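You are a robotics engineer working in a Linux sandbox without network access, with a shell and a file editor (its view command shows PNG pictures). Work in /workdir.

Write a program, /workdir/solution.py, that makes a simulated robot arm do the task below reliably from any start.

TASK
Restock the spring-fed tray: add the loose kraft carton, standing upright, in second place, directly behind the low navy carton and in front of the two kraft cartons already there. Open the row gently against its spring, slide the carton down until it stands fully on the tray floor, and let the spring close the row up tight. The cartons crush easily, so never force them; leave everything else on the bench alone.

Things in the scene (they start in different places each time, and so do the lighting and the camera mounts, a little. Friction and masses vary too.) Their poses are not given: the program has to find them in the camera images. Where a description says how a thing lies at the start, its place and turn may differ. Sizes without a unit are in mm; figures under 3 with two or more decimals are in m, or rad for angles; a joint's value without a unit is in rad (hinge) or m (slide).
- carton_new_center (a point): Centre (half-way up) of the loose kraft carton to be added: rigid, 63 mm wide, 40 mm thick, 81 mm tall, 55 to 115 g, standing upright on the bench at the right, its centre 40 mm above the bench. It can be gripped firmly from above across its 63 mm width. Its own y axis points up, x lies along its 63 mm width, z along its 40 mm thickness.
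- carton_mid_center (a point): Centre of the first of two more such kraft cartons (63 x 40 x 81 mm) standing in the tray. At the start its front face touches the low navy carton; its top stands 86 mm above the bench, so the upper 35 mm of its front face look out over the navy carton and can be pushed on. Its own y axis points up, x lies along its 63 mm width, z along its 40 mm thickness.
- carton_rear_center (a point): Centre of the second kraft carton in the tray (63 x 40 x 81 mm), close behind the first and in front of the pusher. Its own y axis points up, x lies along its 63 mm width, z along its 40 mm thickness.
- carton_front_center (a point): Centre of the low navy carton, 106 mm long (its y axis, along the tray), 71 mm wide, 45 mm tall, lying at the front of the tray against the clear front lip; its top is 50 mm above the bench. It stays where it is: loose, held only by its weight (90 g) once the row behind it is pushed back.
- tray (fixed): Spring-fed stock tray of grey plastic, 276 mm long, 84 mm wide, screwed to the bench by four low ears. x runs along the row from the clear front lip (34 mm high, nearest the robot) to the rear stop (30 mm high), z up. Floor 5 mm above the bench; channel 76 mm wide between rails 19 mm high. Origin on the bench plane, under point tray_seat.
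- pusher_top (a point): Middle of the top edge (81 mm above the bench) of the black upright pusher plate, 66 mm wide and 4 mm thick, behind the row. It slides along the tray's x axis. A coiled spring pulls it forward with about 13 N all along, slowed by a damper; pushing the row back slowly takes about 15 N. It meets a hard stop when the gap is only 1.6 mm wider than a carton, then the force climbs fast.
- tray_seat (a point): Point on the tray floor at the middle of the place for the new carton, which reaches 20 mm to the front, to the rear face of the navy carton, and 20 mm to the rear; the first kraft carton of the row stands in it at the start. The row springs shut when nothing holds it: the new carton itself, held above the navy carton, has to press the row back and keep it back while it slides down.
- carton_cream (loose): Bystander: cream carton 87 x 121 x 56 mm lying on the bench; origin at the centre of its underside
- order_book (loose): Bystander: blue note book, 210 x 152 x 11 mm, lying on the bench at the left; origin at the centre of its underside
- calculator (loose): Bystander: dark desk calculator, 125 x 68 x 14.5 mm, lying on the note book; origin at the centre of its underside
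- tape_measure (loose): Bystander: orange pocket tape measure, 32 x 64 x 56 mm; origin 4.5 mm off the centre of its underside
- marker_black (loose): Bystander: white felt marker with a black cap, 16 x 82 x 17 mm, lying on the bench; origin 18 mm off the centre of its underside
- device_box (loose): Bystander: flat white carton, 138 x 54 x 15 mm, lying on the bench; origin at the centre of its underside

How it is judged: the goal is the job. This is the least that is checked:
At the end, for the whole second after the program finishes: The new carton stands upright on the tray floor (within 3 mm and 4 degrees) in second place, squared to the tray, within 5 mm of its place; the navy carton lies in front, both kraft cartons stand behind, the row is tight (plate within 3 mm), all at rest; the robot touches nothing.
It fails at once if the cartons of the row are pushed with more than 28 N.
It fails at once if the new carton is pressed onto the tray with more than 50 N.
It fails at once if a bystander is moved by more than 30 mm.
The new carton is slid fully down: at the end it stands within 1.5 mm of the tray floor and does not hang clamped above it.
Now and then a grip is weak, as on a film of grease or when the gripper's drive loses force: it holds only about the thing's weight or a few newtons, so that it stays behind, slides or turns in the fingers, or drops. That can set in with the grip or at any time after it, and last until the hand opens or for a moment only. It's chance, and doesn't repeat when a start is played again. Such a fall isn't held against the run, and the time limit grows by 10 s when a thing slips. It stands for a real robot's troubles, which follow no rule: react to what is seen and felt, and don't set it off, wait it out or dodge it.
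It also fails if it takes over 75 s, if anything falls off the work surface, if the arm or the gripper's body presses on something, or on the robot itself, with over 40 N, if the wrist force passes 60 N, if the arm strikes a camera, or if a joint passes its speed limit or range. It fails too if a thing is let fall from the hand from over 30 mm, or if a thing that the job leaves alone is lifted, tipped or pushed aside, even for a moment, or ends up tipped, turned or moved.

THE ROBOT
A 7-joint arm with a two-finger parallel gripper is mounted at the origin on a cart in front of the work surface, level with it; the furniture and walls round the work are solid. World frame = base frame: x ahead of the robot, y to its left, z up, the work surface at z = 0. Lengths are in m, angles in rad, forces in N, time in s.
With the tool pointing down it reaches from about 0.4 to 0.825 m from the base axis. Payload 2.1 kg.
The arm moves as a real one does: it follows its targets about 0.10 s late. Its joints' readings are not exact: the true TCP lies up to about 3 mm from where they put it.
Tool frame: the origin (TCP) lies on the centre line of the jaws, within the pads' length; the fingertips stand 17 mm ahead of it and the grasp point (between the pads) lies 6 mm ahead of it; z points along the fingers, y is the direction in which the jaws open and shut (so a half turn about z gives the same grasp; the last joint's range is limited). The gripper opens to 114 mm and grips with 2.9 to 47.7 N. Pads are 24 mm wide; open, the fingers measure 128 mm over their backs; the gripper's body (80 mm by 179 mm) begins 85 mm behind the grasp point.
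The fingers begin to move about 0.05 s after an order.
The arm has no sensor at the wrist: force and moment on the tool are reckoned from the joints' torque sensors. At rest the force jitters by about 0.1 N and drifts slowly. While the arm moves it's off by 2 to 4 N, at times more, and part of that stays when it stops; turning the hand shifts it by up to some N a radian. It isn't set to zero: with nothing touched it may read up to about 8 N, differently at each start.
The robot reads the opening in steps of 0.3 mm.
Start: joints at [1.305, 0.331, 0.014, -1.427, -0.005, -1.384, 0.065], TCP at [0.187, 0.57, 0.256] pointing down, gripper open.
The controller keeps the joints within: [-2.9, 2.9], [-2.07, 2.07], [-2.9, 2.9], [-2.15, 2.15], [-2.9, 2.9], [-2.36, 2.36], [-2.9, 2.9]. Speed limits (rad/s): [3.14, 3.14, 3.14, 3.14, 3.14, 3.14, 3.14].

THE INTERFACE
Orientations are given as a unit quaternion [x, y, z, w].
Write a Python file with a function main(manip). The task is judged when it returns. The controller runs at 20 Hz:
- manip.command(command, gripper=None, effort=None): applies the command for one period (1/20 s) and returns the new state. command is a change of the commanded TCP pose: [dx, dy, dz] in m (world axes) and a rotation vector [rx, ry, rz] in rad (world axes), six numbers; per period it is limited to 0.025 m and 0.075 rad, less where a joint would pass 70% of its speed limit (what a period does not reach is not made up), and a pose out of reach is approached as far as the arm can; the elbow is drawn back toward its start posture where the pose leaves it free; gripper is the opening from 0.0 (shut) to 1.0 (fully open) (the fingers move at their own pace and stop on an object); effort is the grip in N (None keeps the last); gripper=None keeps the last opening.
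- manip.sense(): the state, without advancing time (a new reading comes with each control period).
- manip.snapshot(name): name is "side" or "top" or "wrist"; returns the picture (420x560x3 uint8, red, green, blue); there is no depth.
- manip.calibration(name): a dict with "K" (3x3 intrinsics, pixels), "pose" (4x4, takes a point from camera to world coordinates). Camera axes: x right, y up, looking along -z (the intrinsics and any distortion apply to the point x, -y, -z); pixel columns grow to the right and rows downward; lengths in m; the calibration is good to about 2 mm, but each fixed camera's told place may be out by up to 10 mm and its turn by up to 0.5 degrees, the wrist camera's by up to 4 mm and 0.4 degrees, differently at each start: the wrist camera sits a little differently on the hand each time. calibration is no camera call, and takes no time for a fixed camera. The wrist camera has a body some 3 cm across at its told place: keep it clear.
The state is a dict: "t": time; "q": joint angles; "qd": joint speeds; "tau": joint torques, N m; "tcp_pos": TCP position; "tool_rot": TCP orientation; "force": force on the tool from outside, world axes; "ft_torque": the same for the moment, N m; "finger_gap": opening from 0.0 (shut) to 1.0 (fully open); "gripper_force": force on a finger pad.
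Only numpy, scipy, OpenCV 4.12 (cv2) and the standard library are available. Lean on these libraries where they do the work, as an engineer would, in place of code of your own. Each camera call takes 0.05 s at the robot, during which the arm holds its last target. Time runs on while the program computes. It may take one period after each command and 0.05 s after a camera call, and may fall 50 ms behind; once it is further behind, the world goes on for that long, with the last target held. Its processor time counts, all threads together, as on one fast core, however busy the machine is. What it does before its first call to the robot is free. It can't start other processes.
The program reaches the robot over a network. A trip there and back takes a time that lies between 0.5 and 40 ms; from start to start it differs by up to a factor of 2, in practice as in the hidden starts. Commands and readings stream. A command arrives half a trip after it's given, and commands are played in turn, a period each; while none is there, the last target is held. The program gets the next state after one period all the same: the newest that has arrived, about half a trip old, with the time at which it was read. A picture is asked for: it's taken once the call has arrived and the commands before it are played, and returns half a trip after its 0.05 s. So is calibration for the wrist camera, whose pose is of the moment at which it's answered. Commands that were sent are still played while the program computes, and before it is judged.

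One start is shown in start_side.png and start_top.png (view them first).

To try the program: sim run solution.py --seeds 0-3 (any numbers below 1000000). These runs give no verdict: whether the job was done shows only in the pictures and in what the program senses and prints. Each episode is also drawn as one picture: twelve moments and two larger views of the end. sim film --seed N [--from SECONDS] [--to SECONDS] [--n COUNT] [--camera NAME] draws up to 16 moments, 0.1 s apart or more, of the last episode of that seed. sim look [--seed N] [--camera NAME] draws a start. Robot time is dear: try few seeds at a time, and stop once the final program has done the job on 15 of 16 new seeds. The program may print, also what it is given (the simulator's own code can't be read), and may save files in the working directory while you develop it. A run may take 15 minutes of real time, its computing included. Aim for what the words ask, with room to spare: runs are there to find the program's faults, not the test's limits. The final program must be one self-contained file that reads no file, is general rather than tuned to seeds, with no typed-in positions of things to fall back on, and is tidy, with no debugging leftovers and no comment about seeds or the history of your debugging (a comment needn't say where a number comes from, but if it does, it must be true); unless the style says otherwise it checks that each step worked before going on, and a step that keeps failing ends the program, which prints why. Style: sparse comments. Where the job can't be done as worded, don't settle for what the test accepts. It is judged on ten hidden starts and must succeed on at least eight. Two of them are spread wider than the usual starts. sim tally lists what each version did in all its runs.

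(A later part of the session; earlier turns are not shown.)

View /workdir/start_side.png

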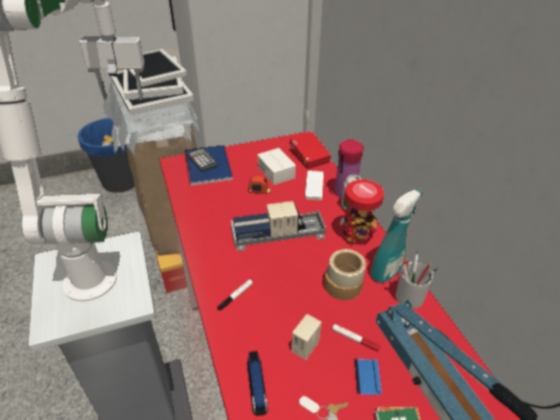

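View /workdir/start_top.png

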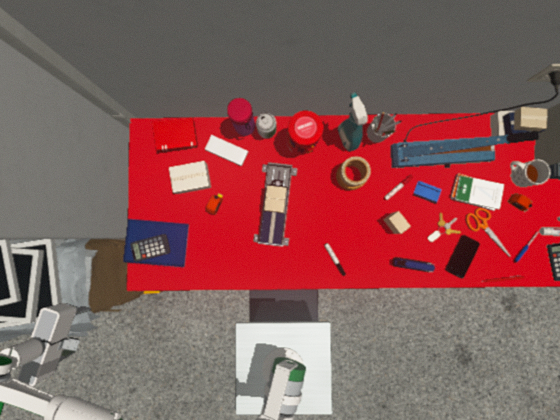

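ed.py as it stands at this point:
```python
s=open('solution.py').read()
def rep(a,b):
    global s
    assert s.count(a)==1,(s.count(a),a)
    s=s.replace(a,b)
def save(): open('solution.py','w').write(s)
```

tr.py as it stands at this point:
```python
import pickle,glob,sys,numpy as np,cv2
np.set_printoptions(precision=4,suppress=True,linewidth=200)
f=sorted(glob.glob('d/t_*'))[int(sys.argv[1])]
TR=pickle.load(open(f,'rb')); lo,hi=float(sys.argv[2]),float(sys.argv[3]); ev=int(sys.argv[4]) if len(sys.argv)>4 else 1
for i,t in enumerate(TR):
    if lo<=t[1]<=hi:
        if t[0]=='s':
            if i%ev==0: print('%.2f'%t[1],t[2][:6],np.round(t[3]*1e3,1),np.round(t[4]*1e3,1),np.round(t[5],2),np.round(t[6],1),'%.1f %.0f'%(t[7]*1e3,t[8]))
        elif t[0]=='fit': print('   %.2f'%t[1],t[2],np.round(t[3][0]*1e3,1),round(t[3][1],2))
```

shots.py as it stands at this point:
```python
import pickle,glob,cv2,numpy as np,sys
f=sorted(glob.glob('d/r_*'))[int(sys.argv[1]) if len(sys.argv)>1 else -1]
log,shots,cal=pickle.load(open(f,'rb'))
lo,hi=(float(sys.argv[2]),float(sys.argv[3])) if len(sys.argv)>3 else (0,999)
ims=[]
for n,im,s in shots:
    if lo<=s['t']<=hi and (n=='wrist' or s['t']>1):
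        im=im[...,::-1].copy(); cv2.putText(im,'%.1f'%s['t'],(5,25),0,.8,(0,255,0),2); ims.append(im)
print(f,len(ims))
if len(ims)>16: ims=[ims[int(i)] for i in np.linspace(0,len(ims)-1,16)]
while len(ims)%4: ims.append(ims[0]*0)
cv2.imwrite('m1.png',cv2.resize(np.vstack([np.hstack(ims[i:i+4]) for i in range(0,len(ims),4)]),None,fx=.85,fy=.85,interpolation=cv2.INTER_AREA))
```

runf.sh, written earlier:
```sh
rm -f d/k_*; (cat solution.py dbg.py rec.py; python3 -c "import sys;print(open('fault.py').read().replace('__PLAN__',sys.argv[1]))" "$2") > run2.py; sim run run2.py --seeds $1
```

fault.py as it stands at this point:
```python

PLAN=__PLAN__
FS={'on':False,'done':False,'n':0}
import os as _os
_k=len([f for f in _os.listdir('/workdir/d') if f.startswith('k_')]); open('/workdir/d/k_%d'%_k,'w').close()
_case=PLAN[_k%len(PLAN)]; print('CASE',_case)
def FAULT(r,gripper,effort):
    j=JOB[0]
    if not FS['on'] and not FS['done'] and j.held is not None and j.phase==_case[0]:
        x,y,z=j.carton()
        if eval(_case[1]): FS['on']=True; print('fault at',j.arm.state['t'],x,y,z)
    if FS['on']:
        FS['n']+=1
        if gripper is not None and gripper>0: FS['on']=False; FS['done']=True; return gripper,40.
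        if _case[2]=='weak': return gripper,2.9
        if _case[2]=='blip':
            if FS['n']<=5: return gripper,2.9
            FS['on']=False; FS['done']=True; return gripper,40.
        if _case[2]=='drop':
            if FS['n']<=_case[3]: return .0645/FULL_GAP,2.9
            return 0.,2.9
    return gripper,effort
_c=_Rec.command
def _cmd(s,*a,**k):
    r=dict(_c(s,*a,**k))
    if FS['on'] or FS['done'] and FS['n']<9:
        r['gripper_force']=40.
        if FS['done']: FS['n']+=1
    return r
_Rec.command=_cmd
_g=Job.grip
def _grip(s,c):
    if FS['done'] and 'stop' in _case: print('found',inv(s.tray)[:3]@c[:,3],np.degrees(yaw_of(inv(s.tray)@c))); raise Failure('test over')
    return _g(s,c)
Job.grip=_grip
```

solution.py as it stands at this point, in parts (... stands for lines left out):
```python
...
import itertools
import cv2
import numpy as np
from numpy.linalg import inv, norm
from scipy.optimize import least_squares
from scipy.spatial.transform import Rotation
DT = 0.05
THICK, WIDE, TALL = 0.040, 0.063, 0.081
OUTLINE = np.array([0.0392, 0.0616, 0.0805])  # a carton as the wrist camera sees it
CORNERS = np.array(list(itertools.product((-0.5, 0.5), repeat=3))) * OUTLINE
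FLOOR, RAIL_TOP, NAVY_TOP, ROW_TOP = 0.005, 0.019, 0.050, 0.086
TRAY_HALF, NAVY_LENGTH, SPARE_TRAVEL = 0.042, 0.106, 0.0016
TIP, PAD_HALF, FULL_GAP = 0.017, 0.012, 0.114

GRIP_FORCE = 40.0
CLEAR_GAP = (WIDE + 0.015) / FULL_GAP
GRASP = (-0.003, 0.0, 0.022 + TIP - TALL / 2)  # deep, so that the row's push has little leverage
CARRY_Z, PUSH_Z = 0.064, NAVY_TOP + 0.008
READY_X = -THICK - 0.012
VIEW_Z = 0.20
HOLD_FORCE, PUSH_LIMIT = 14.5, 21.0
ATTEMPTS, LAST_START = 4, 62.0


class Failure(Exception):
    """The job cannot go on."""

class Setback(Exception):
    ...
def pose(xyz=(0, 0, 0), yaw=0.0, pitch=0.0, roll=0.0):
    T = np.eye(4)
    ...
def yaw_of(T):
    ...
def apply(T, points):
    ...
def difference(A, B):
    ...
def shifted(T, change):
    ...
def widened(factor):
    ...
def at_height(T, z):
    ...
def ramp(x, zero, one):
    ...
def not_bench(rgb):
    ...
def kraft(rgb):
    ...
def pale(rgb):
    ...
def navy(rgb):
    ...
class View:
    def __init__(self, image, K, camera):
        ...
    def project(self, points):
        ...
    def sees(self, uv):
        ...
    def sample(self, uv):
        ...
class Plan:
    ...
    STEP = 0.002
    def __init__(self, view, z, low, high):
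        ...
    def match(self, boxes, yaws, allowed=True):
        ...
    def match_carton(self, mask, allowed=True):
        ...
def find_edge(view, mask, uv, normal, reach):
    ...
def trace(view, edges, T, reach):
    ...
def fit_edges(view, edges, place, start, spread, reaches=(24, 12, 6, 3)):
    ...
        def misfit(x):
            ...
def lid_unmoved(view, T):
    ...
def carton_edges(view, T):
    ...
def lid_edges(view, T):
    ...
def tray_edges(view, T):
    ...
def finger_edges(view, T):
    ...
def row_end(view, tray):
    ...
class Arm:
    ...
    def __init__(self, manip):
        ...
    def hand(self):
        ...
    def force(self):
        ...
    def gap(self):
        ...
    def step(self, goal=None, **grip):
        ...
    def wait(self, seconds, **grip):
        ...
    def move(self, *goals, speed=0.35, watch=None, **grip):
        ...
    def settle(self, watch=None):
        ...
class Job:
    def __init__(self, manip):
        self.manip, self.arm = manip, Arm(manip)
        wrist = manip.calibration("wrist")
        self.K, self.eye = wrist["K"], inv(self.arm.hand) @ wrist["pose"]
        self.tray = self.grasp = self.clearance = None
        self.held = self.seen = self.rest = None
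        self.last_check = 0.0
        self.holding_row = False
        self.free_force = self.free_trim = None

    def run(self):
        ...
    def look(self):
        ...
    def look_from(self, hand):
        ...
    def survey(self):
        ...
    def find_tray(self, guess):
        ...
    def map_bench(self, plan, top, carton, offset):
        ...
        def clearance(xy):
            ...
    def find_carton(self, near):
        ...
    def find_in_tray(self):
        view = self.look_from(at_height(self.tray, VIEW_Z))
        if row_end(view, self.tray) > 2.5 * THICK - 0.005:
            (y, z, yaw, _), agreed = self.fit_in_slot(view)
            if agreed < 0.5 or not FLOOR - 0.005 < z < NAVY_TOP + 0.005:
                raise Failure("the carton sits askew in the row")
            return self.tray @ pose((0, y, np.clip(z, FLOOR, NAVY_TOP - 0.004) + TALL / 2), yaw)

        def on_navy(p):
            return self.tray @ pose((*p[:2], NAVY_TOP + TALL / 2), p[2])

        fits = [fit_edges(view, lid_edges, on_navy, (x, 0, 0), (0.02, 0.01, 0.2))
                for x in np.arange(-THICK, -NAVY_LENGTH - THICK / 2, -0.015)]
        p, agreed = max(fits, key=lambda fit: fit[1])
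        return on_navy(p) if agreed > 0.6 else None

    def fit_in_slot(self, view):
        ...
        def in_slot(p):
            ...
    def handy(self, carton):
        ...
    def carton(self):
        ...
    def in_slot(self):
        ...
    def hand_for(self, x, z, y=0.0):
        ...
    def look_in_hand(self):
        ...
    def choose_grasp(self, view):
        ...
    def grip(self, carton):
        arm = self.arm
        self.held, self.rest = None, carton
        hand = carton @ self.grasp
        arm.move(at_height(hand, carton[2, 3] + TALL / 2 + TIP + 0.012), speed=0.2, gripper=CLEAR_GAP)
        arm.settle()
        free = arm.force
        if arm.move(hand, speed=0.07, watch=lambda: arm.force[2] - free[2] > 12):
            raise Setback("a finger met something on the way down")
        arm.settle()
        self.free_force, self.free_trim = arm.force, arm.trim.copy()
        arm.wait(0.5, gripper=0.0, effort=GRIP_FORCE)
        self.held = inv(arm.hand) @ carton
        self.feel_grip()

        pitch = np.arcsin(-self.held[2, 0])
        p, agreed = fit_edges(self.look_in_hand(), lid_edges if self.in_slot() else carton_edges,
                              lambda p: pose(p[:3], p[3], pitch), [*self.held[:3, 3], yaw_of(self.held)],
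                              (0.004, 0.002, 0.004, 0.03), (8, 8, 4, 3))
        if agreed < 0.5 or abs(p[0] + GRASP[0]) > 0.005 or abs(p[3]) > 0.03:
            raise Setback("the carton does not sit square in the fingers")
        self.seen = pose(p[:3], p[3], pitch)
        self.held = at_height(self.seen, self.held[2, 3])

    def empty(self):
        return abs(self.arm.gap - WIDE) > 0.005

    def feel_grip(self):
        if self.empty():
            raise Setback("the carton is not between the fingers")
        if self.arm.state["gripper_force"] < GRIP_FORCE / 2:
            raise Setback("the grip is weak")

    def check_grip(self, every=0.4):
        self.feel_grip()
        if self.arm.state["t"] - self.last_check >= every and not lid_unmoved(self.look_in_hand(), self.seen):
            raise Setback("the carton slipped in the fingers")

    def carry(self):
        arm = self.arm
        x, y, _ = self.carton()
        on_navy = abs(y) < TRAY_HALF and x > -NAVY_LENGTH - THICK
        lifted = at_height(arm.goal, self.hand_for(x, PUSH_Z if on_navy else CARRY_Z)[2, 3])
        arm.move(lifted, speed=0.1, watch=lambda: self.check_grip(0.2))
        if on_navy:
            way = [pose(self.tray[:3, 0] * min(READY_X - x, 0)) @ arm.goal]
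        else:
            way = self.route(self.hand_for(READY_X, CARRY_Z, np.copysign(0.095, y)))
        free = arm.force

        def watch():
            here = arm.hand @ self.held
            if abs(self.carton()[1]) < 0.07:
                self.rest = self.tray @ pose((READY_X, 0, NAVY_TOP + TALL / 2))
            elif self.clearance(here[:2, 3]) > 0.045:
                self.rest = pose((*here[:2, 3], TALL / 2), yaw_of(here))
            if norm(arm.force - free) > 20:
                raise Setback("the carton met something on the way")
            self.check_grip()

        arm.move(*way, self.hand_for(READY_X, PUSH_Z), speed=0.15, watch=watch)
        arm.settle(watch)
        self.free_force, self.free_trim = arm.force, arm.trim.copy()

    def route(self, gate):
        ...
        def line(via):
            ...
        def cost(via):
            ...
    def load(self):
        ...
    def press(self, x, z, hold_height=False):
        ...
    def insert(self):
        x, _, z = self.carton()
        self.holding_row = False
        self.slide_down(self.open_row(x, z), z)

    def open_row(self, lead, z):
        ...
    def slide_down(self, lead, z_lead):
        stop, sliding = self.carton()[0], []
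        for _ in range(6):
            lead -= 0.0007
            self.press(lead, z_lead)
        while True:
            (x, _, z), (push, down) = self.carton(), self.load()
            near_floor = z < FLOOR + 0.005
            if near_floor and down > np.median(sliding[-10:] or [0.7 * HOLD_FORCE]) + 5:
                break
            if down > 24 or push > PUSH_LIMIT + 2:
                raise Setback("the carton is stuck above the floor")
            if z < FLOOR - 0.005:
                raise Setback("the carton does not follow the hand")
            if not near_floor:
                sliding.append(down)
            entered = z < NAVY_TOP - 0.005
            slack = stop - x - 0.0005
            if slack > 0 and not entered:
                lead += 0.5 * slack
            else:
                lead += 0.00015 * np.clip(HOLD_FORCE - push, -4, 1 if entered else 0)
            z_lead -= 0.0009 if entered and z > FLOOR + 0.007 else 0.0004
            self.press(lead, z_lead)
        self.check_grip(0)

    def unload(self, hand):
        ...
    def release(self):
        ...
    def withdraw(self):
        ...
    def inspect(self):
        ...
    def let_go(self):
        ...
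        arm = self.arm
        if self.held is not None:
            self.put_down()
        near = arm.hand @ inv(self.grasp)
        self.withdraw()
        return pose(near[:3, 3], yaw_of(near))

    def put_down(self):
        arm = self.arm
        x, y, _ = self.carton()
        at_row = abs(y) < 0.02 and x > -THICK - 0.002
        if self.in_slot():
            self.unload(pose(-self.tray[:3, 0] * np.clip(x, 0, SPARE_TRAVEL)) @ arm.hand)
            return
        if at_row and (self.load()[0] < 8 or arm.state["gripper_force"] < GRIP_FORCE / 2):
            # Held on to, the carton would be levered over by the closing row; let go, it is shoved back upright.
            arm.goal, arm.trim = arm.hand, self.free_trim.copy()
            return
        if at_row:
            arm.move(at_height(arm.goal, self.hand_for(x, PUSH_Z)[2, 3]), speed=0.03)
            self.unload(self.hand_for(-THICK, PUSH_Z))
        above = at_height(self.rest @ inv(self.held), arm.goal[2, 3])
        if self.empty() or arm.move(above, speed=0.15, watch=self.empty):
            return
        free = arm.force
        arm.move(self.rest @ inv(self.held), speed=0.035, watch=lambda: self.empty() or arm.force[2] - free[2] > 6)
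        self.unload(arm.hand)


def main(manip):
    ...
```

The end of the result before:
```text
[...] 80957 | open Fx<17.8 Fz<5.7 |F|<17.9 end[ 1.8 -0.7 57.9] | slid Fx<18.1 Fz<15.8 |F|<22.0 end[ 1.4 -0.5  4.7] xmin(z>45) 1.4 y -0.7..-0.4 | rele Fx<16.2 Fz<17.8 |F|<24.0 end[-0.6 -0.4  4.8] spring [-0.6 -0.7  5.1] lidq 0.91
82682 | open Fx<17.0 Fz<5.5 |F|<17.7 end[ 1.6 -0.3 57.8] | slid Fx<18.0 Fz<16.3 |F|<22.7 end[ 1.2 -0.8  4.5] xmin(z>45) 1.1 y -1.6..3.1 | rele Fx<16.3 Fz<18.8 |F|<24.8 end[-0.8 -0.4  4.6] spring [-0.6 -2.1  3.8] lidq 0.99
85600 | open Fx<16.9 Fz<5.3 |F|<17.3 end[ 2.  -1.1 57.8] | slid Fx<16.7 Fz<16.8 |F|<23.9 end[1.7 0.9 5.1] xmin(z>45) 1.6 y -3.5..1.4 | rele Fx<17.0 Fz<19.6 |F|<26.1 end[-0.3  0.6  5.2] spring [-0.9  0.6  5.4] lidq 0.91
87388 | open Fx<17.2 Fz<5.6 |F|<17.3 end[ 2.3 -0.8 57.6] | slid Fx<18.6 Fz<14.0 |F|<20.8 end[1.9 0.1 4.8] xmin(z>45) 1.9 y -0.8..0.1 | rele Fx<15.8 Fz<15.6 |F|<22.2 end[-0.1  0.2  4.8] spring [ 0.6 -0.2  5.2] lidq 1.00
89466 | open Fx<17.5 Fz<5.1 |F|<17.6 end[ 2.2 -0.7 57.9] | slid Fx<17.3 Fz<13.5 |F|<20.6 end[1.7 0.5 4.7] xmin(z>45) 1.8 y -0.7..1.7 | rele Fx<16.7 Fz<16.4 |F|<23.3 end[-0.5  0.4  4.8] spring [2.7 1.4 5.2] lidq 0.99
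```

```bash
cd /workdir; python3 - <<'E'
from ed import *
rep("HOLD_FORCE, PUSH_LIMIT = 14.5, 21.0","HOLD_FORCE, PUSH_LIMIT, DOWN_LIMIT = 14.5, 23.0, 26.0")
rep("if down > 24 or push > PUSH_LIMIT + 2:","if down > DOWN_LIMIT or push > PUSH_LIMIT:")
rep("down > np.median(sliding[-10:] or [0.7 * HOLD_FORCE]) + 5:","down > min(np.median(sliding[-10:] or [HOLD_FORCE]) + 5, DOWN_LIMIT):")
rep("            lead -= 0.0007\n","            lead -= 0.0007 * (self.load()[0] > HOLD_FORCE - 1)\n")
rep("arm.force[2] - free[2] > 6)","arm.force[2] - free[2] > 9)")
save()
import pickle,glob,numpy as np
np.set_printoptions(precision=2,suppress=True)
for f in sorted(glob.glob('d/r_*'))[-12:]:
    log=pickle.load(open(f,'rb'))[0]; q=np.array([l[3]['q'] for l in log]); qd=np.array([l[3]['qd'] for l in log]); r=[np.hypot(*l[3]['tcp_pos'][:2]) for l in log]
    i=np.unravel_index(abs(qd).argmax(),qd.shape); k=q[:,3].argmin()
    print('q4 %.3f at r %.3f z %.3f'%(q[k,3],r[k],log[k][3]['tcp_pos'][2]),'q7',q[:,6].min().round(2),q[:,6].max().round(2),'qd',qd[i].round(2),i[1]+1,log[i[0]][3]['t'])
E
sed -i "s/        if _case\[2\]=='weak'/        if _case[2]=='stuck': FS['on']=False; FS['done']=True; raise Setback('injected')\n&/" fault.py
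F='grep -v -e finger_edges -e drawn -e tray_edges -e lid_edges -e ^1.run'
bash runf.sh 13 "[('carry','z>.002','drop',25,'stop')]" | $F; bash runf.sh 15 "[('carry','y>-.2','drop',5,'stop')]" | $F; bash runf.sh 10 "[('carry','y>-.06','drop',5,'stop')]" | $F;  bash runf.sh 14 "[('slide_down','z<.053','stuck','stop')]" | $F; bash runf.sh 11 "[('open_row','x>-.02','blip')]" | $F
```

```text
q4 -2.102 at r 0.402 z 0.097 q7 -1.25 0.12 qd -1.55 7 4.1583
q4 -1.933 at r 0.482 z 0.098 q7 -1.35 0.07 qd -1.31 7 4.1667
q4 -2.088 at r 0.432 z 0.101 q7 -0.29 0.41 qd -0.67 1 4.275
q4 -1.904 at r 0.514 z 0.039 q7 0.07 0.8 qd -0.64 1 2.375
q4 -2.064 at r 0.438 z 0.103 q7 0.07 0.78 qd -0.72 7 11.7583
q4 -1.893 at r 0.500 z 0.105 q7 -0.11 0.41 qd -0.64 1 2.4583
q4 -2.139 at r 0.397 z 0.108 q7 0.07 1.27 qd -0.67 1 4.6333
q4 -1.966 at r 0.478 z 0.105 q7 0.0 0.44 qd -0.69 1 2.5583
q4 -2.144 at r 0.376 z 0.107 q7 -0.62 0.7 qd -1.24 7 3.9583
q4 -1.988 at r 0.460 z 0.047 q7 -0.47 0.38 qd -0.83 7 11.9167
q4 -2.027 at r 0.442 z 0.107 q7 -1.61 0.28 qd -1.34 7 3.9917
q4 -2.085 at r 0.428 z 0.108 q7 0.07 1.37 qd -0.72 7 13.9583
seed 13: ran (16.22 s, 0.38 s of it while the program computed)
  peaks (forces smoothed over 0.04 s; joint_speed as a share of its limit): {'wrist_N': 6.05, 'joint_speed': 0.22}
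  printed:
    CASE ('carry', 'z>.002', 'drop', 25, 'stop')
    row_end 0.0605
    5.0 carton_edges [ 0.4858 -0.2579  0.0427 -0.8561] 0.98
    9.0 carton_edges [ 0.001   0.0004 -0.0034 -0.0023] 0.97
    fault at 9.5 -0.015829121054066277 -0.23780324416858056 0.0052055819544704965
    9.6 s: the carton slipped in the fingers
    14.9 carton_edges [ 0.486  -0.2558  0.0416 -0.8384] 1.0
    found [-0.0128 -0.2379  0.0405] -40.27067245822923
    stopped: test over
    /workdir/d/r_179921800253.pkl
    [(3.4, 'find_carton'), (5.0, 'grip'), (9.0, 'carry'), (9.6, 'let_go'), (9.6, 'put_down'), (12.3, 'withdraw'), (14.0, 'find_carton')]
seed 15: ran (17.27 s, 0.57 s of it while the program computed)
  peaks (forces smoothed over 0.04 s; joint_speed as a share of its limit): {'wrist_N': 1.68, 'joint_speed': 0.21}
  printed:
    CASE ('carry', 'y>-.2', 'drop', 5, 'stop')
    row_end 0.06
    5.7 carton_edges [ 0.4058 -0.3176  0.0394  1.1849] 1.0
    9.6 carton_edges [ 0.0032  0.0001 -0.0043 -0.0015] 1.0
    fault at 13.2917 -0.006963198044158403 -0.19694219003342162 0.06561510992467995
    13.6 s: the carton slipped in the fingers
    16.0 carton_edges [ 0.4338 -0.1307  0.0399 -1.086 ] 1.0
    found [-0.0143 -0.2123  0.0405] -46.91471832150864
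    stopped: test over
    /workdir/d/r_179921805191.pkl
    [(3.2, 'find_carton'), (5.7, 'grip'), (9.6, 'carry'), (13.6, 'let_go'), (13.6, 'put_down'), (13.7, 'withdraw'), (15.0, 'find_carton')]
seed 10: ran (18.75 s, 0.6 s of it while the program computed)
  peaks (forces smoothed over 0.04 s; joint_speed as a share of its limit): {'wrist_N': 7.37, 'joint_speed': 0.24}
  printed:
    CASE ('carry', 'y>-.06', 'drop', 5, 'stop')
    row_end 0.06
    5.1 carton_edges [ 0.51   -0.1901  0.0419 -0.2675] 1.0
    8.6 carton_edges [ 0.0024  0.0003 -0.0017 -0.0002] 1.0
    fault at 12.1083 -0.05520803644268713 -0.05371619004463259 0.062032659800172245
    12.5 s: the carton slipped in the fingers
    row_end 0.06
    found [-0.0498 -0.0017  0.0905] 0.04346028964661639
    stopped: test over
    /workdir/d/r_179921808321.pkl
    [(3.4, 'find_carton'), (5.1, 'grip'), (8.6, 'carry'), (12.5, 'let_go'), (12.5, 'put_down'), (14.9, 'withdraw'), (16.3, 'find_carton')]
seed 14: ran (31.65 s, 0.61 s of it while the program computed)
  peaks (forces smoothed over 0.04 s; joint_speed as a share of its limit): {'wrist_N': 18.48, 'joint_speed': 0.27}
  printed:
    CASE ('slide_down', 'z<.053', 'stuck', 'stop')
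    row_end 0.06
    5.7 carton_edges [ 0.3565 -0.3005  0.0405 -1.0013] 1.0
    9.3 carton_edges [ 0.0023  0.0002 -0.0042  0.0003] 1.0
    fault at 21.8333 0.0016919724237517179 -0.003626802088366587 0.05272722409749474
    21.8 s: injected
    row_end 0.06
    found [-0.0466 -0.0016  0.0905] -0.10246901488967096
    stopped: test over
    /workdir/d/r_179921813633.pkl
    [(3.7, 'find_carton'), (5.7, 'grip'), (9.3, 'carry'), (14.4, 'open_row'), (19.6, 'slide_down'), (21.8, 'let_go'), (21.8, 'put_down'), (27.8, 'withdraw'), (29.2, 'find_carton')]
seed 11: ran (50.58 s, 0.5 s of it while the program computed)
  peaks (forces smoothed over 0.04 s; joint_speed as a share of its limit): {'wrist_N': 14.5, 'joint_speed': 0.4}
  printed:
    CASE ('open_row', 'x>-.02', 'blip')
    row_end 0.06
    5.0 carton_edges [ 0.4959 -0.2333  0.0412  0.1591] 1.0
    8.8 carton_edges [ 0.0024  0.0008 -0.0016 -0.0053] 0.98
    15.5 s: the grip is weak
    row_end 0.0605
    23.9 carton_edges [ 0.0017  0.0006 -0.0024 -0.0027] 0.99
    25.8 s: the grip is weak
    row_end 0.0605
    34.2 carton_edges [ 0.0016  0.0006 -0.0023 -0.0024] 1.0
    fault at 38.9083 -0.019351024826509564 -0.0012570199473995783 0.05816662899427251
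    39.0 s: the carton no longer holds the row back
    row_end 0.06
    45.8 carton_edges [ 0.0116 -0.0017  0.0098 -0.0056] 0.42
    45.8 s: the carton does not sit square in the fingers
    stopped: the carton was not seated in 4 attempts
    /workdir/d/r_179921823827.pkl
    [(3.0, 'find_carton'), (5.0, 'grip'), (8.8, 'carry'), (15.0, 'open_row'), (15.5, 'let_go'), (15.5, 'put_down'), (17.8, 'withdraw'), (19.1, 'find_carton'), (20.2, 'grip'), (23.9, 'carry'), (25.6, 'open_row'), (25.8, 'let_go'), (25.8, 'put_down'), (28.0, 'withdraw'), (29.4, 'find_carton'), (30.5, 'grip'), (34.2, 'carry'), (35.9, 'open_row'), (39.0, 'let_go'), (39.0, 'put_down'), (39.0, 'withdraw'), (40.3, 'find_carton'), (41.3, 'grip'), (45.8, 'let_go'), (45.8, 'put_down'), (47.9, 'withdraw')]
```

```bash
cd /workdir; python3 - <<'E'
import pickle,glob,numpy as np
np.set_printoptions(precision=2,suppress=True,linewidth=200)
log=pickle.load(open(sorted(glob.glob('d/r_*'))[-1],'rb'))[0]
for lo,hi in((15.2,16),(25.5,26.3),(38.8,39.6)):
    print([(round(l[3]['t'],2),round(l[3]['gripper_force'],1),round(l[3]['finger_gap']*114,1)) for l in log if lo<l[3]['t']<hi])
for f in sorted(glob.glob('d/r_*')):
    log=pickle.load(open(f,'rb'))[0]
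    g=np.array([(l[3]['t'],l[3]['gripper_force'],l[3]['finger_gap']*114) for l in log])
    held=(abs(g[:,2]-63.2)<.7); held=np.array([held[max(i-5,0):i+4].all() for i in range(len(held))])
    print(f[-9:-4],g[held&(g[:,1]<35)][:12,:2].tolist() and g[held&(g[:,1]<35)][:12,:2].ravel())
E
python3 tr.py -1 38.8 47 3; python3 shots.py -1 38 50; sim film --seed 11 --from 38.9 --to 40.4 --n 16 --camera wrist
```

View /workdir/m1.png

```text
[(15.22, 40.0, 63.2), (15.28, 40.0, 63.2), (15.32, 40.0, 63.2), (15.38, 40.0, 63.2), (15.43, 40.0, 63.2), (15.53, 5.5, 63.5), (15.58, 40.0, 63.2), (15.63, 40.0, 63.2), (15.68, 40.0, 63.2), (15.73, 40.0, 63.2), (15.78, 40.0, 63.2), (15.83, 40.0, 63.2), (15.88, 40.0, 63.2), (15.93, 40.0, 63.2), (15.98, 40.0, 63.2)]
[(25.57, 40.0, 63.2), (25.62, 40.0, 63.2), (25.67, 40.0, 63.2), (25.72, 40.0, 63.2), (25.77, 12.6, 63.5), (25.82, 4.4, 63.5), (25.87, 3.9, 63.5), (25.92, 3.8, 63.5), (25.97, 3.8, 63.5), (26.02, 3.8, 63.5), (26.07, 3.8, 63.5), (26.12, 3.8, 63.5), (26.17, 3.8, 63.5), (26.22, 3.8, 63.5), (26.27, 3.8, 63.5)]
[(38.91, 40.0, 63.2), (38.96, 3.3, 63.5), (39.01, 40.9, 63.2), (39.06, 0.1, 65.5), (39.11, 0.0, 70.6), (39.16, 0.0, 75.2), (39.21, 0.0, 77.0), (39.26, 0.0, 77.5), (39.31, 0.0, 77.8), (39.36, 0.0, 77.8), (39.41, 0.0, 78.1), (39.46, 0.0, 78.1), (39.51, 0.0, 78.1), (39.56, 0.0, 78.1)]
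30818 []
84660 []
95331 []
96374 []
96752 [10.78  7.69]
99344 []
00202 []
01938 []
21798 [19.85  4.3  19.96  2.88 20.01  2.89 20.06  2.9  20.11  2.9  20.16  2.9  20.21  2.9  20.26  2.9  20.31  2.9  20.36  2.9  20.41  2.9  20.46  2.91]
31732 [21.32  5.09 21.37  5.22 21.42  5.15 21.47  5.28 21.52  5.27 21.57  5.28 21.62  5.28 21.67  5.26 21.72  5.3  21.77  5.29 21.82  5.33 21.87  5.33]
39651 [23.55  2.91 23.6   2.88 23.65  2.88 23.7   2.9  23.75  2.9  23.8   2.9  23.85  2.9  23.9   2.9  23.95  2.9  24.    2.9  24.05  2.9  24.1   2.9 ]
48312 []
72505 []
77485 []
82354 []
33151 []
39364 []
48367 []
55775 [11.65  9.53 11.7   5.33 11.75  4.97 11.8   4.93 11.85  4.93 11.9   4.93 11.95  4.93 12.    4.93 12.05  4.93 12.1   4.93 12.15  4.93 12.2   4.93]
74043 []
80055 []
80944 []
80957 []
82682 []
85600 []
87388 []
89466 []
00253 [11.26  2.9  11.31  2.9  11.36  2.9  11.41  2.9  11.46  2.9  11.51  2.89 11.56  2.9  11.61  2.89 11.66  2.89 11.71  2.89 11.76  2.89 11.81  2.89]
05191 [ 9.64 26.1   9.76 25.99  9.81 25.99  9.86 25.99  9.97 25.99 10.02 25.99 10.07 25.99 10.18 25.99 10.22 25.99 10.28 25.99 10.39 25.99 10.44 25.99]
08321 [12.83  2.89 12.88  2.89 12.93  2.89 12.98  2.89 13.03  2.89 13.08  2.89 13.13  2.89 13.18  2.89 13.23  2.89 13.28  2.89 13.33  2.89 13.38  2.89]
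13633 []
23827 [15.53  5.46 25.77 12.63 25.82  4.44 25.87  3.88 25.92  3.82 25.97  3.81 26.02  3.81 26.07  3.81 26.12  3.81 26.17  3.81 26.22  3.81 26.27  3.81]
38.80 open_r [-21.   -1.3  58.1] [-6.7  2.5 61.1] [-0.02  0.01 -0.  ] [-14.5  -0.3   0.4] 63.2 40
39.01 withdr [-11.9  -0.8  60.7] [-15.    0.6  56.9] [ 0.19 -0.69  0.08] [-9.1 -1.6  1.1] 63.2 40
39.16 withdr [-8.3 -3.4 61.2] [-15.    0.6  56.9] [ 0.09 -0.98 -0.03] [0.7 0.8 0.1] 75.2 40
39.31 withdr [-8.   1.1 61.1] [-15.    0.6  56.9] [ 0.37 -1.25  0.05] [0.8 0.7 1.8] 77.8 40
   41.32 lid_edges [-41.4   4.4 128.4] 0.23
   41.32 lid_edges [-55.1   2.9  49.3] 0.27
   41.32 lid_edges [-70.   0.   0.] 0.0
   41.32 lid_edges [-89.9   2.8  10.6] 0.69
   41.32 lid_edges [-100.    0.    0.] 0.0
   41.32 lid_edges [-114.6    3.9 -231.1] 0.45
   45.82 carton_edges [11.6 -1.7  9.8 -5.6] 0.42
46.02 put_do [-89.4   3.1  50. ] [-91.7   5.3  47.2] [ 0.06 -0.07  0.12] [-0.8 -0.9  3. ] 63.2 40
46.17 put_do [-89.4   3.1  50. ] [-92.1   4.8  47.2] [ 0.07 -0.06  0.14] [-1.  -0.8  3.3] 63.2 40
46.33 put_do [-89.5   3.2  50. ] [-92.4   4.4  47.2] [ 0.07 -0.06  0.39] [-0.6 -1.   2.9] 63.2 40
46.48 put_do [-89.5   3.2  50. ] [-92.4   4.4  47.2] [ 0.07 -0.06  0.53] [ 0.5 -0.7  1.9] 63.2 40
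46.62 put_do [-89.5   3.2  50. ] [-92.4   4.4  47.2] [ 0.05 -0.06  0.58] [ 1.4 -0.2  2.8] 63.2 40
46.77 put_do [-89.5   3.3  50. ] [-92.4   4.4  47.2] [ 0.05 -0.06  0.61] [1.7 0.1 2.9] 63.2 40
46.92 put_do [-89.5   3.3  50. ] [-92.4   4.4  47.2] [ 0.04 -0.06  0.61] [1.5 0.2 3. ] 63.2 40
d/r_179921823827.pkl 4
picture: /workdir/pics/part_2_11.png
```

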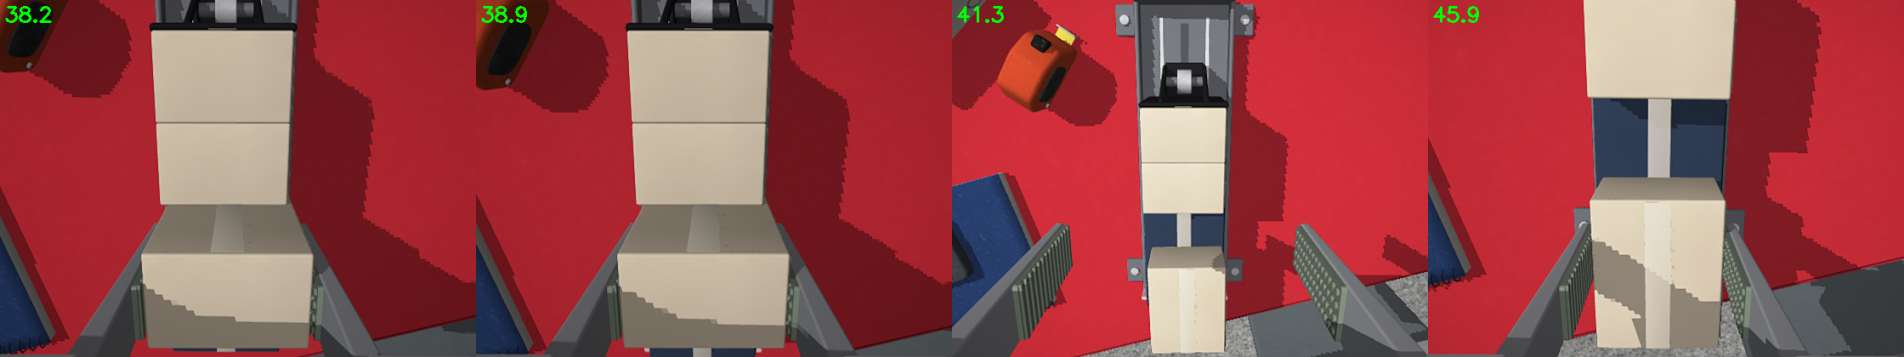

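```bash
cd /workdir; python3 - <<'E'
from ed import *
a=s.index("    def put_down"); b=s.index("        above = at_height(self.rest")
rep(s[a:b],'''    def back_out(self):
        """Let the row close. Once it has slipped, the hand must outrun the row or the carton is levered over."""
        arm = self.arm
        x, y, _ = self.carton()
        if self.load()[0] > 8 and not self.weak():
            arm.move(at_height(arm.goal, self.hand_for(x, PUSH_Z)[2, 3]), speed=0.03)
            self.unload(self.hand_for(-THICK, PUSH_Z))
            return
        arm.goal, arm.trim = shifted(arm.sent, -self.free_trim), self.free_trim.copy()
        start = arm.goal
        change = difference(self.hand_for(min(x, -THICK + 0.005), PUSH_Z), start)
        for share in (0.4, 0.7, 0.9, 1, 1, 1, 1, 1):
            arm.step(shifted(start, share * change))
        self.rest = self.tray @ pose((self.carton()[0], 0, NAVY_TOP + TALL / 2))

    def put_down(self):
        arm = self.arm
        x, y, z = self.carton()
        if self.in_slot():
            self.unload(pose(-self.tray[:3, 0] * np.clip(x, 0, SPARE_TRAVEL)) @ arm.hand)
            return
        if abs(y) < 0.02 and x > -THICK - 0.002:
            if z < NAVY_TOP + 0.002 and self.load()[0] < 8:
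                self.unload(arm.hand)
                return
            self.back_out()
''')
a=s.index("    def feel_grip"); b=s.index("    def carry(")
rep(s[a:b],'''    def weak(self):
        return self.arm.state["gripper_force"] < GRIP_FORCE / 2

    def check_grip(self, every=0.4):
        if self.empty():
            raise Setback("the carton is not between the fingers")
        if self.weak() and self.was_weak:
            raise Setback("the grip is weak")
        due = self.was_weak or self.arm.state["t"] - self.last_check >= every
        self.was_weak = self.weak()
        if due and not lid_unmoved(self.look_in_hand(), self.seen):
            raise Setback("the carton slipped in the fingers")

''')
rep('''        self.feel_grip()

        pitch''','''        if self.empty() or self.weak():
            raise Setback("the fingers did not close firmly on the carton")

        pitch''')
rep("self.holding_row = False\n        self.free_force","self.holding_row = self.was_weak = False\n        self.free_force")
rep("on_navy(p) if agreed > 0.6 else","on_navy(p) if agreed > 0.78 else")
save()
E
cat > fault2.py <<'E'

PLAN=__PLAN__
ATTEMPTS=9; LAST_START=80
FS={'on':False,'k':0,'n':0}
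def FAULT(r,gripper,effort):
    j=JOB[0]
    if FS['k']>=len(PLAN): return gripper,effort
    c=PLAN[FS['k']]
    if not FS['on'] and j.held is not None and j.phase==c[0]:
        x,y,z=j.carton()
        if eval(c[1]): FS['on']=True; FS['n']=0; print('FAULT',c,'at %.2f'%j.arm.state['t'])
    if FS['on']:
        FS['n']+=1
        if gripper is not None and gripper>0 or c[2]=='blip' and FS['n']>c[3]: FS['on']=False; FS['k']+=1; return gripper,40.
        if c[2]=='none': return .0645/FULL_GAP,2.9
        return gripper,2.9
    return gripper,effort
_c=_Rec.command
def _cmd(s,*a,**k):
    r=dict(_c(s,*a,**k))
    if FS['on'] and PLAN[FS['k']][2]=='none': r['gripper_force']=40.
    return r
_Rec.command=_cmd
_g=Job.grip
def _grip(s,c):
    print('found',inv(s.tray)[:3]@c[:,3],round(np.degrees(yaw_of(inv(s.tray)@c)),1))
    if FS['k']>=len(PLAN): raise Failure('test over')
    return _g(s,c)
Job.grip=_grip
_w=Job.withdraw
def _wd(s):
    s.manip.snapshot('wrist'); _w(s)
Job.withdraw=_wd
E
sed 's/fault.py/fault2.py/' runf.sh > runf2.sh
F='grep -v -e _edges -e drawn -e row_end -e ^1.run'
bash runf2.sh 11 "[('open_row','x>-.02','weak'),('open_row','x>-.02','blip',1),('open_row','x>-.003','weak'),('open_row','x>-.01','none')]" | $F; python3 shots.py -1 15 90
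```

```text
seed 11: ran (29.52 s, 0.57 s of it while the program computed)
  peaks (forces smoothed over 0.04 s; joint_speed as a share of its limit): {'wrist_N': 15.05, 'joint_speed': 0.4}
  printed:
    found [ 0.1491 -0.3381  0.0405] 24.8
    FAULT ('open_row', 'x>-.02', 'weak') at 18.04
    18.1 s: the carton no longer holds the row back
    stopped: no upright carton to be seen on the bench
    /workdir/d/r_179921843592.pkl
    [(3.1, 'find_carton'), (5.0, 'grip'), (8.9, 'carry'), (15.1, 'open_row'), (18.1, 'let_go'), (18.1, 'put_down'), (20.7, 'withdraw'), (22.2, 'find_carton')]
d/r_179921843592.pkl 10
```

```bash
cd /workdir; python3 tr.py -1 17.9 21 1; sim film --seed 11 --from 18.0 --to 19.5 --n 16 --camera wrist;  sim film --seed 11 --from 20.5 --to 22 --n 16 --camera side; ls -t pics | head -2
```

View /workdir/m1.png

View /workdir/pics/part_3_11.png

```text
17.93 open_r [-20.8  -1.7  57.8] [-6.6  6.5 61.5] [-0.05  0.03 -0.06] [-14.2  -4.5  -1. ] 63.2 40
18.04 open_r [-19.1  -1.7  57.8] [-5.7  6.7 61.6] [-0.05  0.02 -0.06] [-13.   -5.   -2.5] 63.2 40
18.09 open_r [-11.1   0.5  59.9] [-4.8  6.8 61.7] [ 0.27 -0.93  0.4 ] [-4.4 -3.5  0.6] 63.5 3
18.14 put_do [-7.2  1.2 61.7] [-17.8   4.4  59.2] [ 0.46 -1.24  0.31] [-3.8 -3.6 -0.5] 63.5 3
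18.19 put_do [-7.   1.3 62. ] [-27.5   2.6  57.2] [ 0.53 -1.35  0.08] [-1.8 -2.6 -1.6] 63.5 3
18.24 put_do [-12.6   1.2  61.8] [-34.    1.4  56. ] [ 0.45 -1.15 -0.05] [ 2.8 -1.   2.9] 63.5 3
18.29 put_do [-18.8   2.3  60.7] [-37.3   0.8  55.3] [ 0.48 -1.03 -0.02] [ 1.9 -2.1 -0.4] 63.5 3
18.34 put_do [-24.3   2.8  60.1] [-37.3   0.8  55.3] [ 0.47 -0.82 -0.16] [3.3 0.5 0.7] 63.5 3
18.39 put_do [-27.4   2.2  59.9] [-37.3   0.8  55.3] [ 0.37 -0.66 -0.16] [3.3 1.  0.7] 63.5 3
18.44 put_do [-31.4   0.3  59.1] [-37.3   0.8  55.3] [ 0.1  -0.22 -0.06] [ 1.  -0.7 -0.7] 63.5 3
18.49 put_do [-34.9  -2.   58.3] [-37.3   0.8  55.3] [-0.22  0.21 -0.06] [-0.  -0.   0.6] 63.5 3
18.54 put_do [-34.7  -1.8  58.1] [-37.3   0.8  55.3] [-0.18  0.16 -0.06] [1.8 0.2 0.2] 63.5 3
18.59 put_do [-34.3  -1.3  58.1] [-37.3   0.8  55.3] [-0.11  0.07 -0.06] [ 1.6  1.  -0.1] 63.5 3
18.64 put_do [-33.7  -0.5  58.1] [-37.3   0.8  55.3] [-0.   -0.06 -0.06] [ 1.3 -0.5 -0.6] 63.5 3
18.69 put_do [-33.3  -0.   58.1] [-37.2   0.8  55.3] [ 0.06 -0.14 -0.06] [ 1.2 -0.2 -1.2] 63.5 3
18.74 put_do [-33.6  -0.1  58.1] [-37.2   0.8  55.3] [ 0.06 -0.11 -0.06] [ 1.1  1.3 -0.5] 63.5 3
18.79 put_do [-33.7  -0.1  58.1] [-37.2   0.8  55.3] [ 0.05 -0.1  -0.06] [ 1.2  1.4 -0.5] 63.5 3
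18.84 put_do [-33.9  -0.2  58.1] [-37.2   0.8  55.3] [ 0.03 -0.07 -0.06] [ 0.5  1.  -0.2] 63.5 3
18.89 put_do [-34.   -0.3  58.2] [-37.2   0.8  55.3] [ 0.02 -0.05 -0.06] [ 0.9  1.  -0.2] 63.5 3
18.94 put_do [-34.1  -0.3  58.2] [-37.2   0.8  55.3] [ 0.01 -0.04 -0.06] [ 0.8  1.2 -0.4] 63.5 3
18.99 put_do [-34.2  -0.4  58.2] [-37.2   0.8  55.3] [ 0.   -0.02 -0.06] [ 0.6  1.1 -0.3] 63.5 3
19.04 put_do [-34.3  -0.4  58.2] [-37.2   0.8  55.3] [-0.01 -0.01 -0.07] [ 0.2  1.  -0. ] 63.5 3
19.09 put_do [-34.4  -0.4  58.2] [-37.2   0.8  55.3] [-0.01 -0.   -0.07] [ 0.5  0.7 -0.4] 63.5 3
19.14 put_do [-34.4  -0.5  58.2] [-37.2   0.8  55.1] [-0.02  0.   -0.07] [ 0.5  0.7 -0.4] 63.5 3
19.19 put_do [-34.5  -0.6  58.1] [-37.2   0.8  54.8] [-0.02  0.01 -0.07] [ 1.1  1.1 -0.1] 63.5 3
19.24 put_do [-34.7  -0.7  58. ] [-37.2   0.8  54.1] [-0.04  0.03 -0.07] [ 1.9  1.5 -0.4] 63.5 3
19.29 put_do [-34.9  -0.7  57.8] [-37.2   0.8  53. ] [-0.03  0.04 -0.07] [ 1.5  1.5 -0.1] 63.5 3
19.34 put_do [-34.7  -0.6  57.5] [-37.2   0.8  51.7] [ 0.02 -0.02 -0.08] [ 1.2  1.2 -0.2] 63.5 3
19.39 put_do [-34.5  -0.4  56.9] [-37.2   0.8  50.4] [ 0.06 -0.06 -0.09] [0.7 0.6 0.2] 63.5 3
19.44 put_do [-34.5  -0.3  55.7] [-37.2   0.8  49.2] [ 0.07 -0.07 -0.1 ] [0.4 1.2 0.1] 63.5 3
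19.49 put_do [-34.6  -0.3  54.3] [-37.2   0.8  48.3] [ 0.06 -0.05 -0.09] [0.7 0.9 1.2] 63.5 3
19.54 put_do [-34.7  -0.4  53. ] [-37.2   0.8  47.7] [ 0.04 -0.03 -0.08] [ 0.7 -0.4  1. ] 63.5 3
19.59 put_do [-34.8  -0.4  51.9] [-37.2   0.8  47.4] [ 0.02 -0.01 -0.07] [ 1.6 -0.4  1.3] 63.5 3
19.64 put_do [-34.8  -0.4  51.2] [-37.2   0.8  47.3] [-0.    0.   -0.07] [ 1.3 -0.2  0.6] 63.5 3
19.69 put_do [-34.8  -0.5  50.7] [-37.2   0.8  47.3] [-0.01  0.01 -0.06] [ 1.7 -0.7 -0.1] 63.5 3
19.74 put_do [-34.8  -0.5  50.5] [-37.2   0.8  47.3] [-0.02  0.02 -0.06] [ 1.4 -1.5  0.3] 63.5 3
19.79 put_do [-34.8  -0.5  50.4] [-37.2   0.8  47.3] [-0.03  0.02 -0.06] [ 1.2 -1.6  0.5] 63.5 3
19.84 put_do [-34.8  -0.5  50.3] [-37.1   0.7  47.4] [-0.03  0.03 -0.05] [ 1.4 -1.8  0.5] 63.5 3
19.89 put_do [-34.8  -0.5  50.3] [-37.1   0.7  47.5] [-0.03  0.03 -0.05] [ 1.6 -1.9  0.4] 63.5 3
19.94 put_do [-34.8  -0.5  50.3] [-37.1   0.6  47.6] [-0.03  0.03 -0.05] [ 1.7 -1.9  0.3] 63.5 3
19.99 put_do [-34.8  -0.5  50.3] [-37.1   0.5  47.8] [-0.03  0.03 -0.05] [ 1.8 -1.8  0.3] 63.5 3
20.04 put_do [-34.8  -0.5  50.3] [-37.1   0.4  47.9] [-0.03  0.03 -0.05] [ 1.7 -2.   0.3] 63.5 3
20.09 put_do [-34.9  -0.5  50.3] [-37.1   0.4  48. ] [-0.04  0.04 -0.05] [ 1.7 -1.9  0.1] 63.5 3
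20.14 put_do [-35.1  -0.7  50.3] [-37.1   0.3  48.1] [-0.07  0.07 -0.05] [ 1.4 -1.5 -0.4] 63.5 3
20.19 put_do [-35.2  -0.7  50.3] [-37.1   0.3  48.1] [-0.08  0.09 -0.05] [ 1.7 -1.4 -0.3] 63.5 3
20.24 put_do [-35.2  -0.8  50.3] [-37.1   0.3  48.1] [-0.09  0.1  -0.05] [ 1.6 -0.9 -0.7] 63.5 3
20.29 put_do [-35.3  -0.8  50.3] [-37.1   0.3  48.1] [-0.09  0.1  -0.05] [ 1.4 -0.6 -0.7] 63.5 3
20.34 put_do [-35.3  -0.9  50.3] [-37.1   0.3  48.1] [-0.1   0.11 -0.05] [ 1.4 -0.7 -1.1] 63.5 3
20.39 put_do [-35.3  -0.9  50.3] [-37.1   0.3  48.1] [-0.1   0.11 -0.05] [ 1.4 -0.8 -1.2] 63.5 3
20.44 put_do [-35.3  -0.9  50.3] [-37.1   0.3  48.1] [-0.1   0.11 -0.05] [ 1.4 -1.  -1.2] 63.5 3
20.49 put_do [-35.4  -0.9  50.3] [-37.1   0.3  48.1] [-0.1   0.12 -0.05] [ 1.3 -0.9 -1.2] 63.5 3
20.54 put_do [-35.4  -0.9  50.3] [-37.1   0.3  48.1] [-0.1   0.12 -0.05] [ 1.3 -0.8 -1.1] 63.5 3
20.59 put_do [-35.4  -0.9  50.3] [-37.1   0.3  48.1] [-0.1   0.12 -0.05] [ 1.5 -0.9 -1. ] 63.5 3
20.64 put_do [-35.4  -0.9  50.3] [-37.1   0.3  48.1] [-0.1   0.12 -0.05] [ 1.3 -1.  -1. ] 63.5 3
20.69 put_do [-35.4  -0.9  50.3] [-37.1   0.3  48.1] [-0.1   0.12 -0.05] [ 1.2 -1.  -1. ] 63.5 3
20.81 withdr [-35.4  -1.   50.3] [-37.1   0.3  48.1] [-0.11  0.12 -0.06] [ 0.8 -1.  -0.6] 63.2 40
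20.86 withdr [-35.3  -1.   50.3] [-37.1   0.3  48.1] [-0.1   0.12 -0.07] [ 0.6 -1.1  0.2] 65.2 0
20.91 withdr [-35.3  -1.1  50.3] [-37.1   0.3  48.1] [-0.11  0.12 -0.08] [ 0.7 -1.2 -0.4] 70.4 0
20.96 withdr [-35.2  -1.2  50.3] [-37.1   0.3  48.1] [-0.1   0.11 -0.09] [-0.1 -0.5 -0.1] 75.2 0
picture: /workdir/pics/part_3_11.png
picture: /workdir/pics/part_4_11.png
part_4_11.png
part_3_11.png
```

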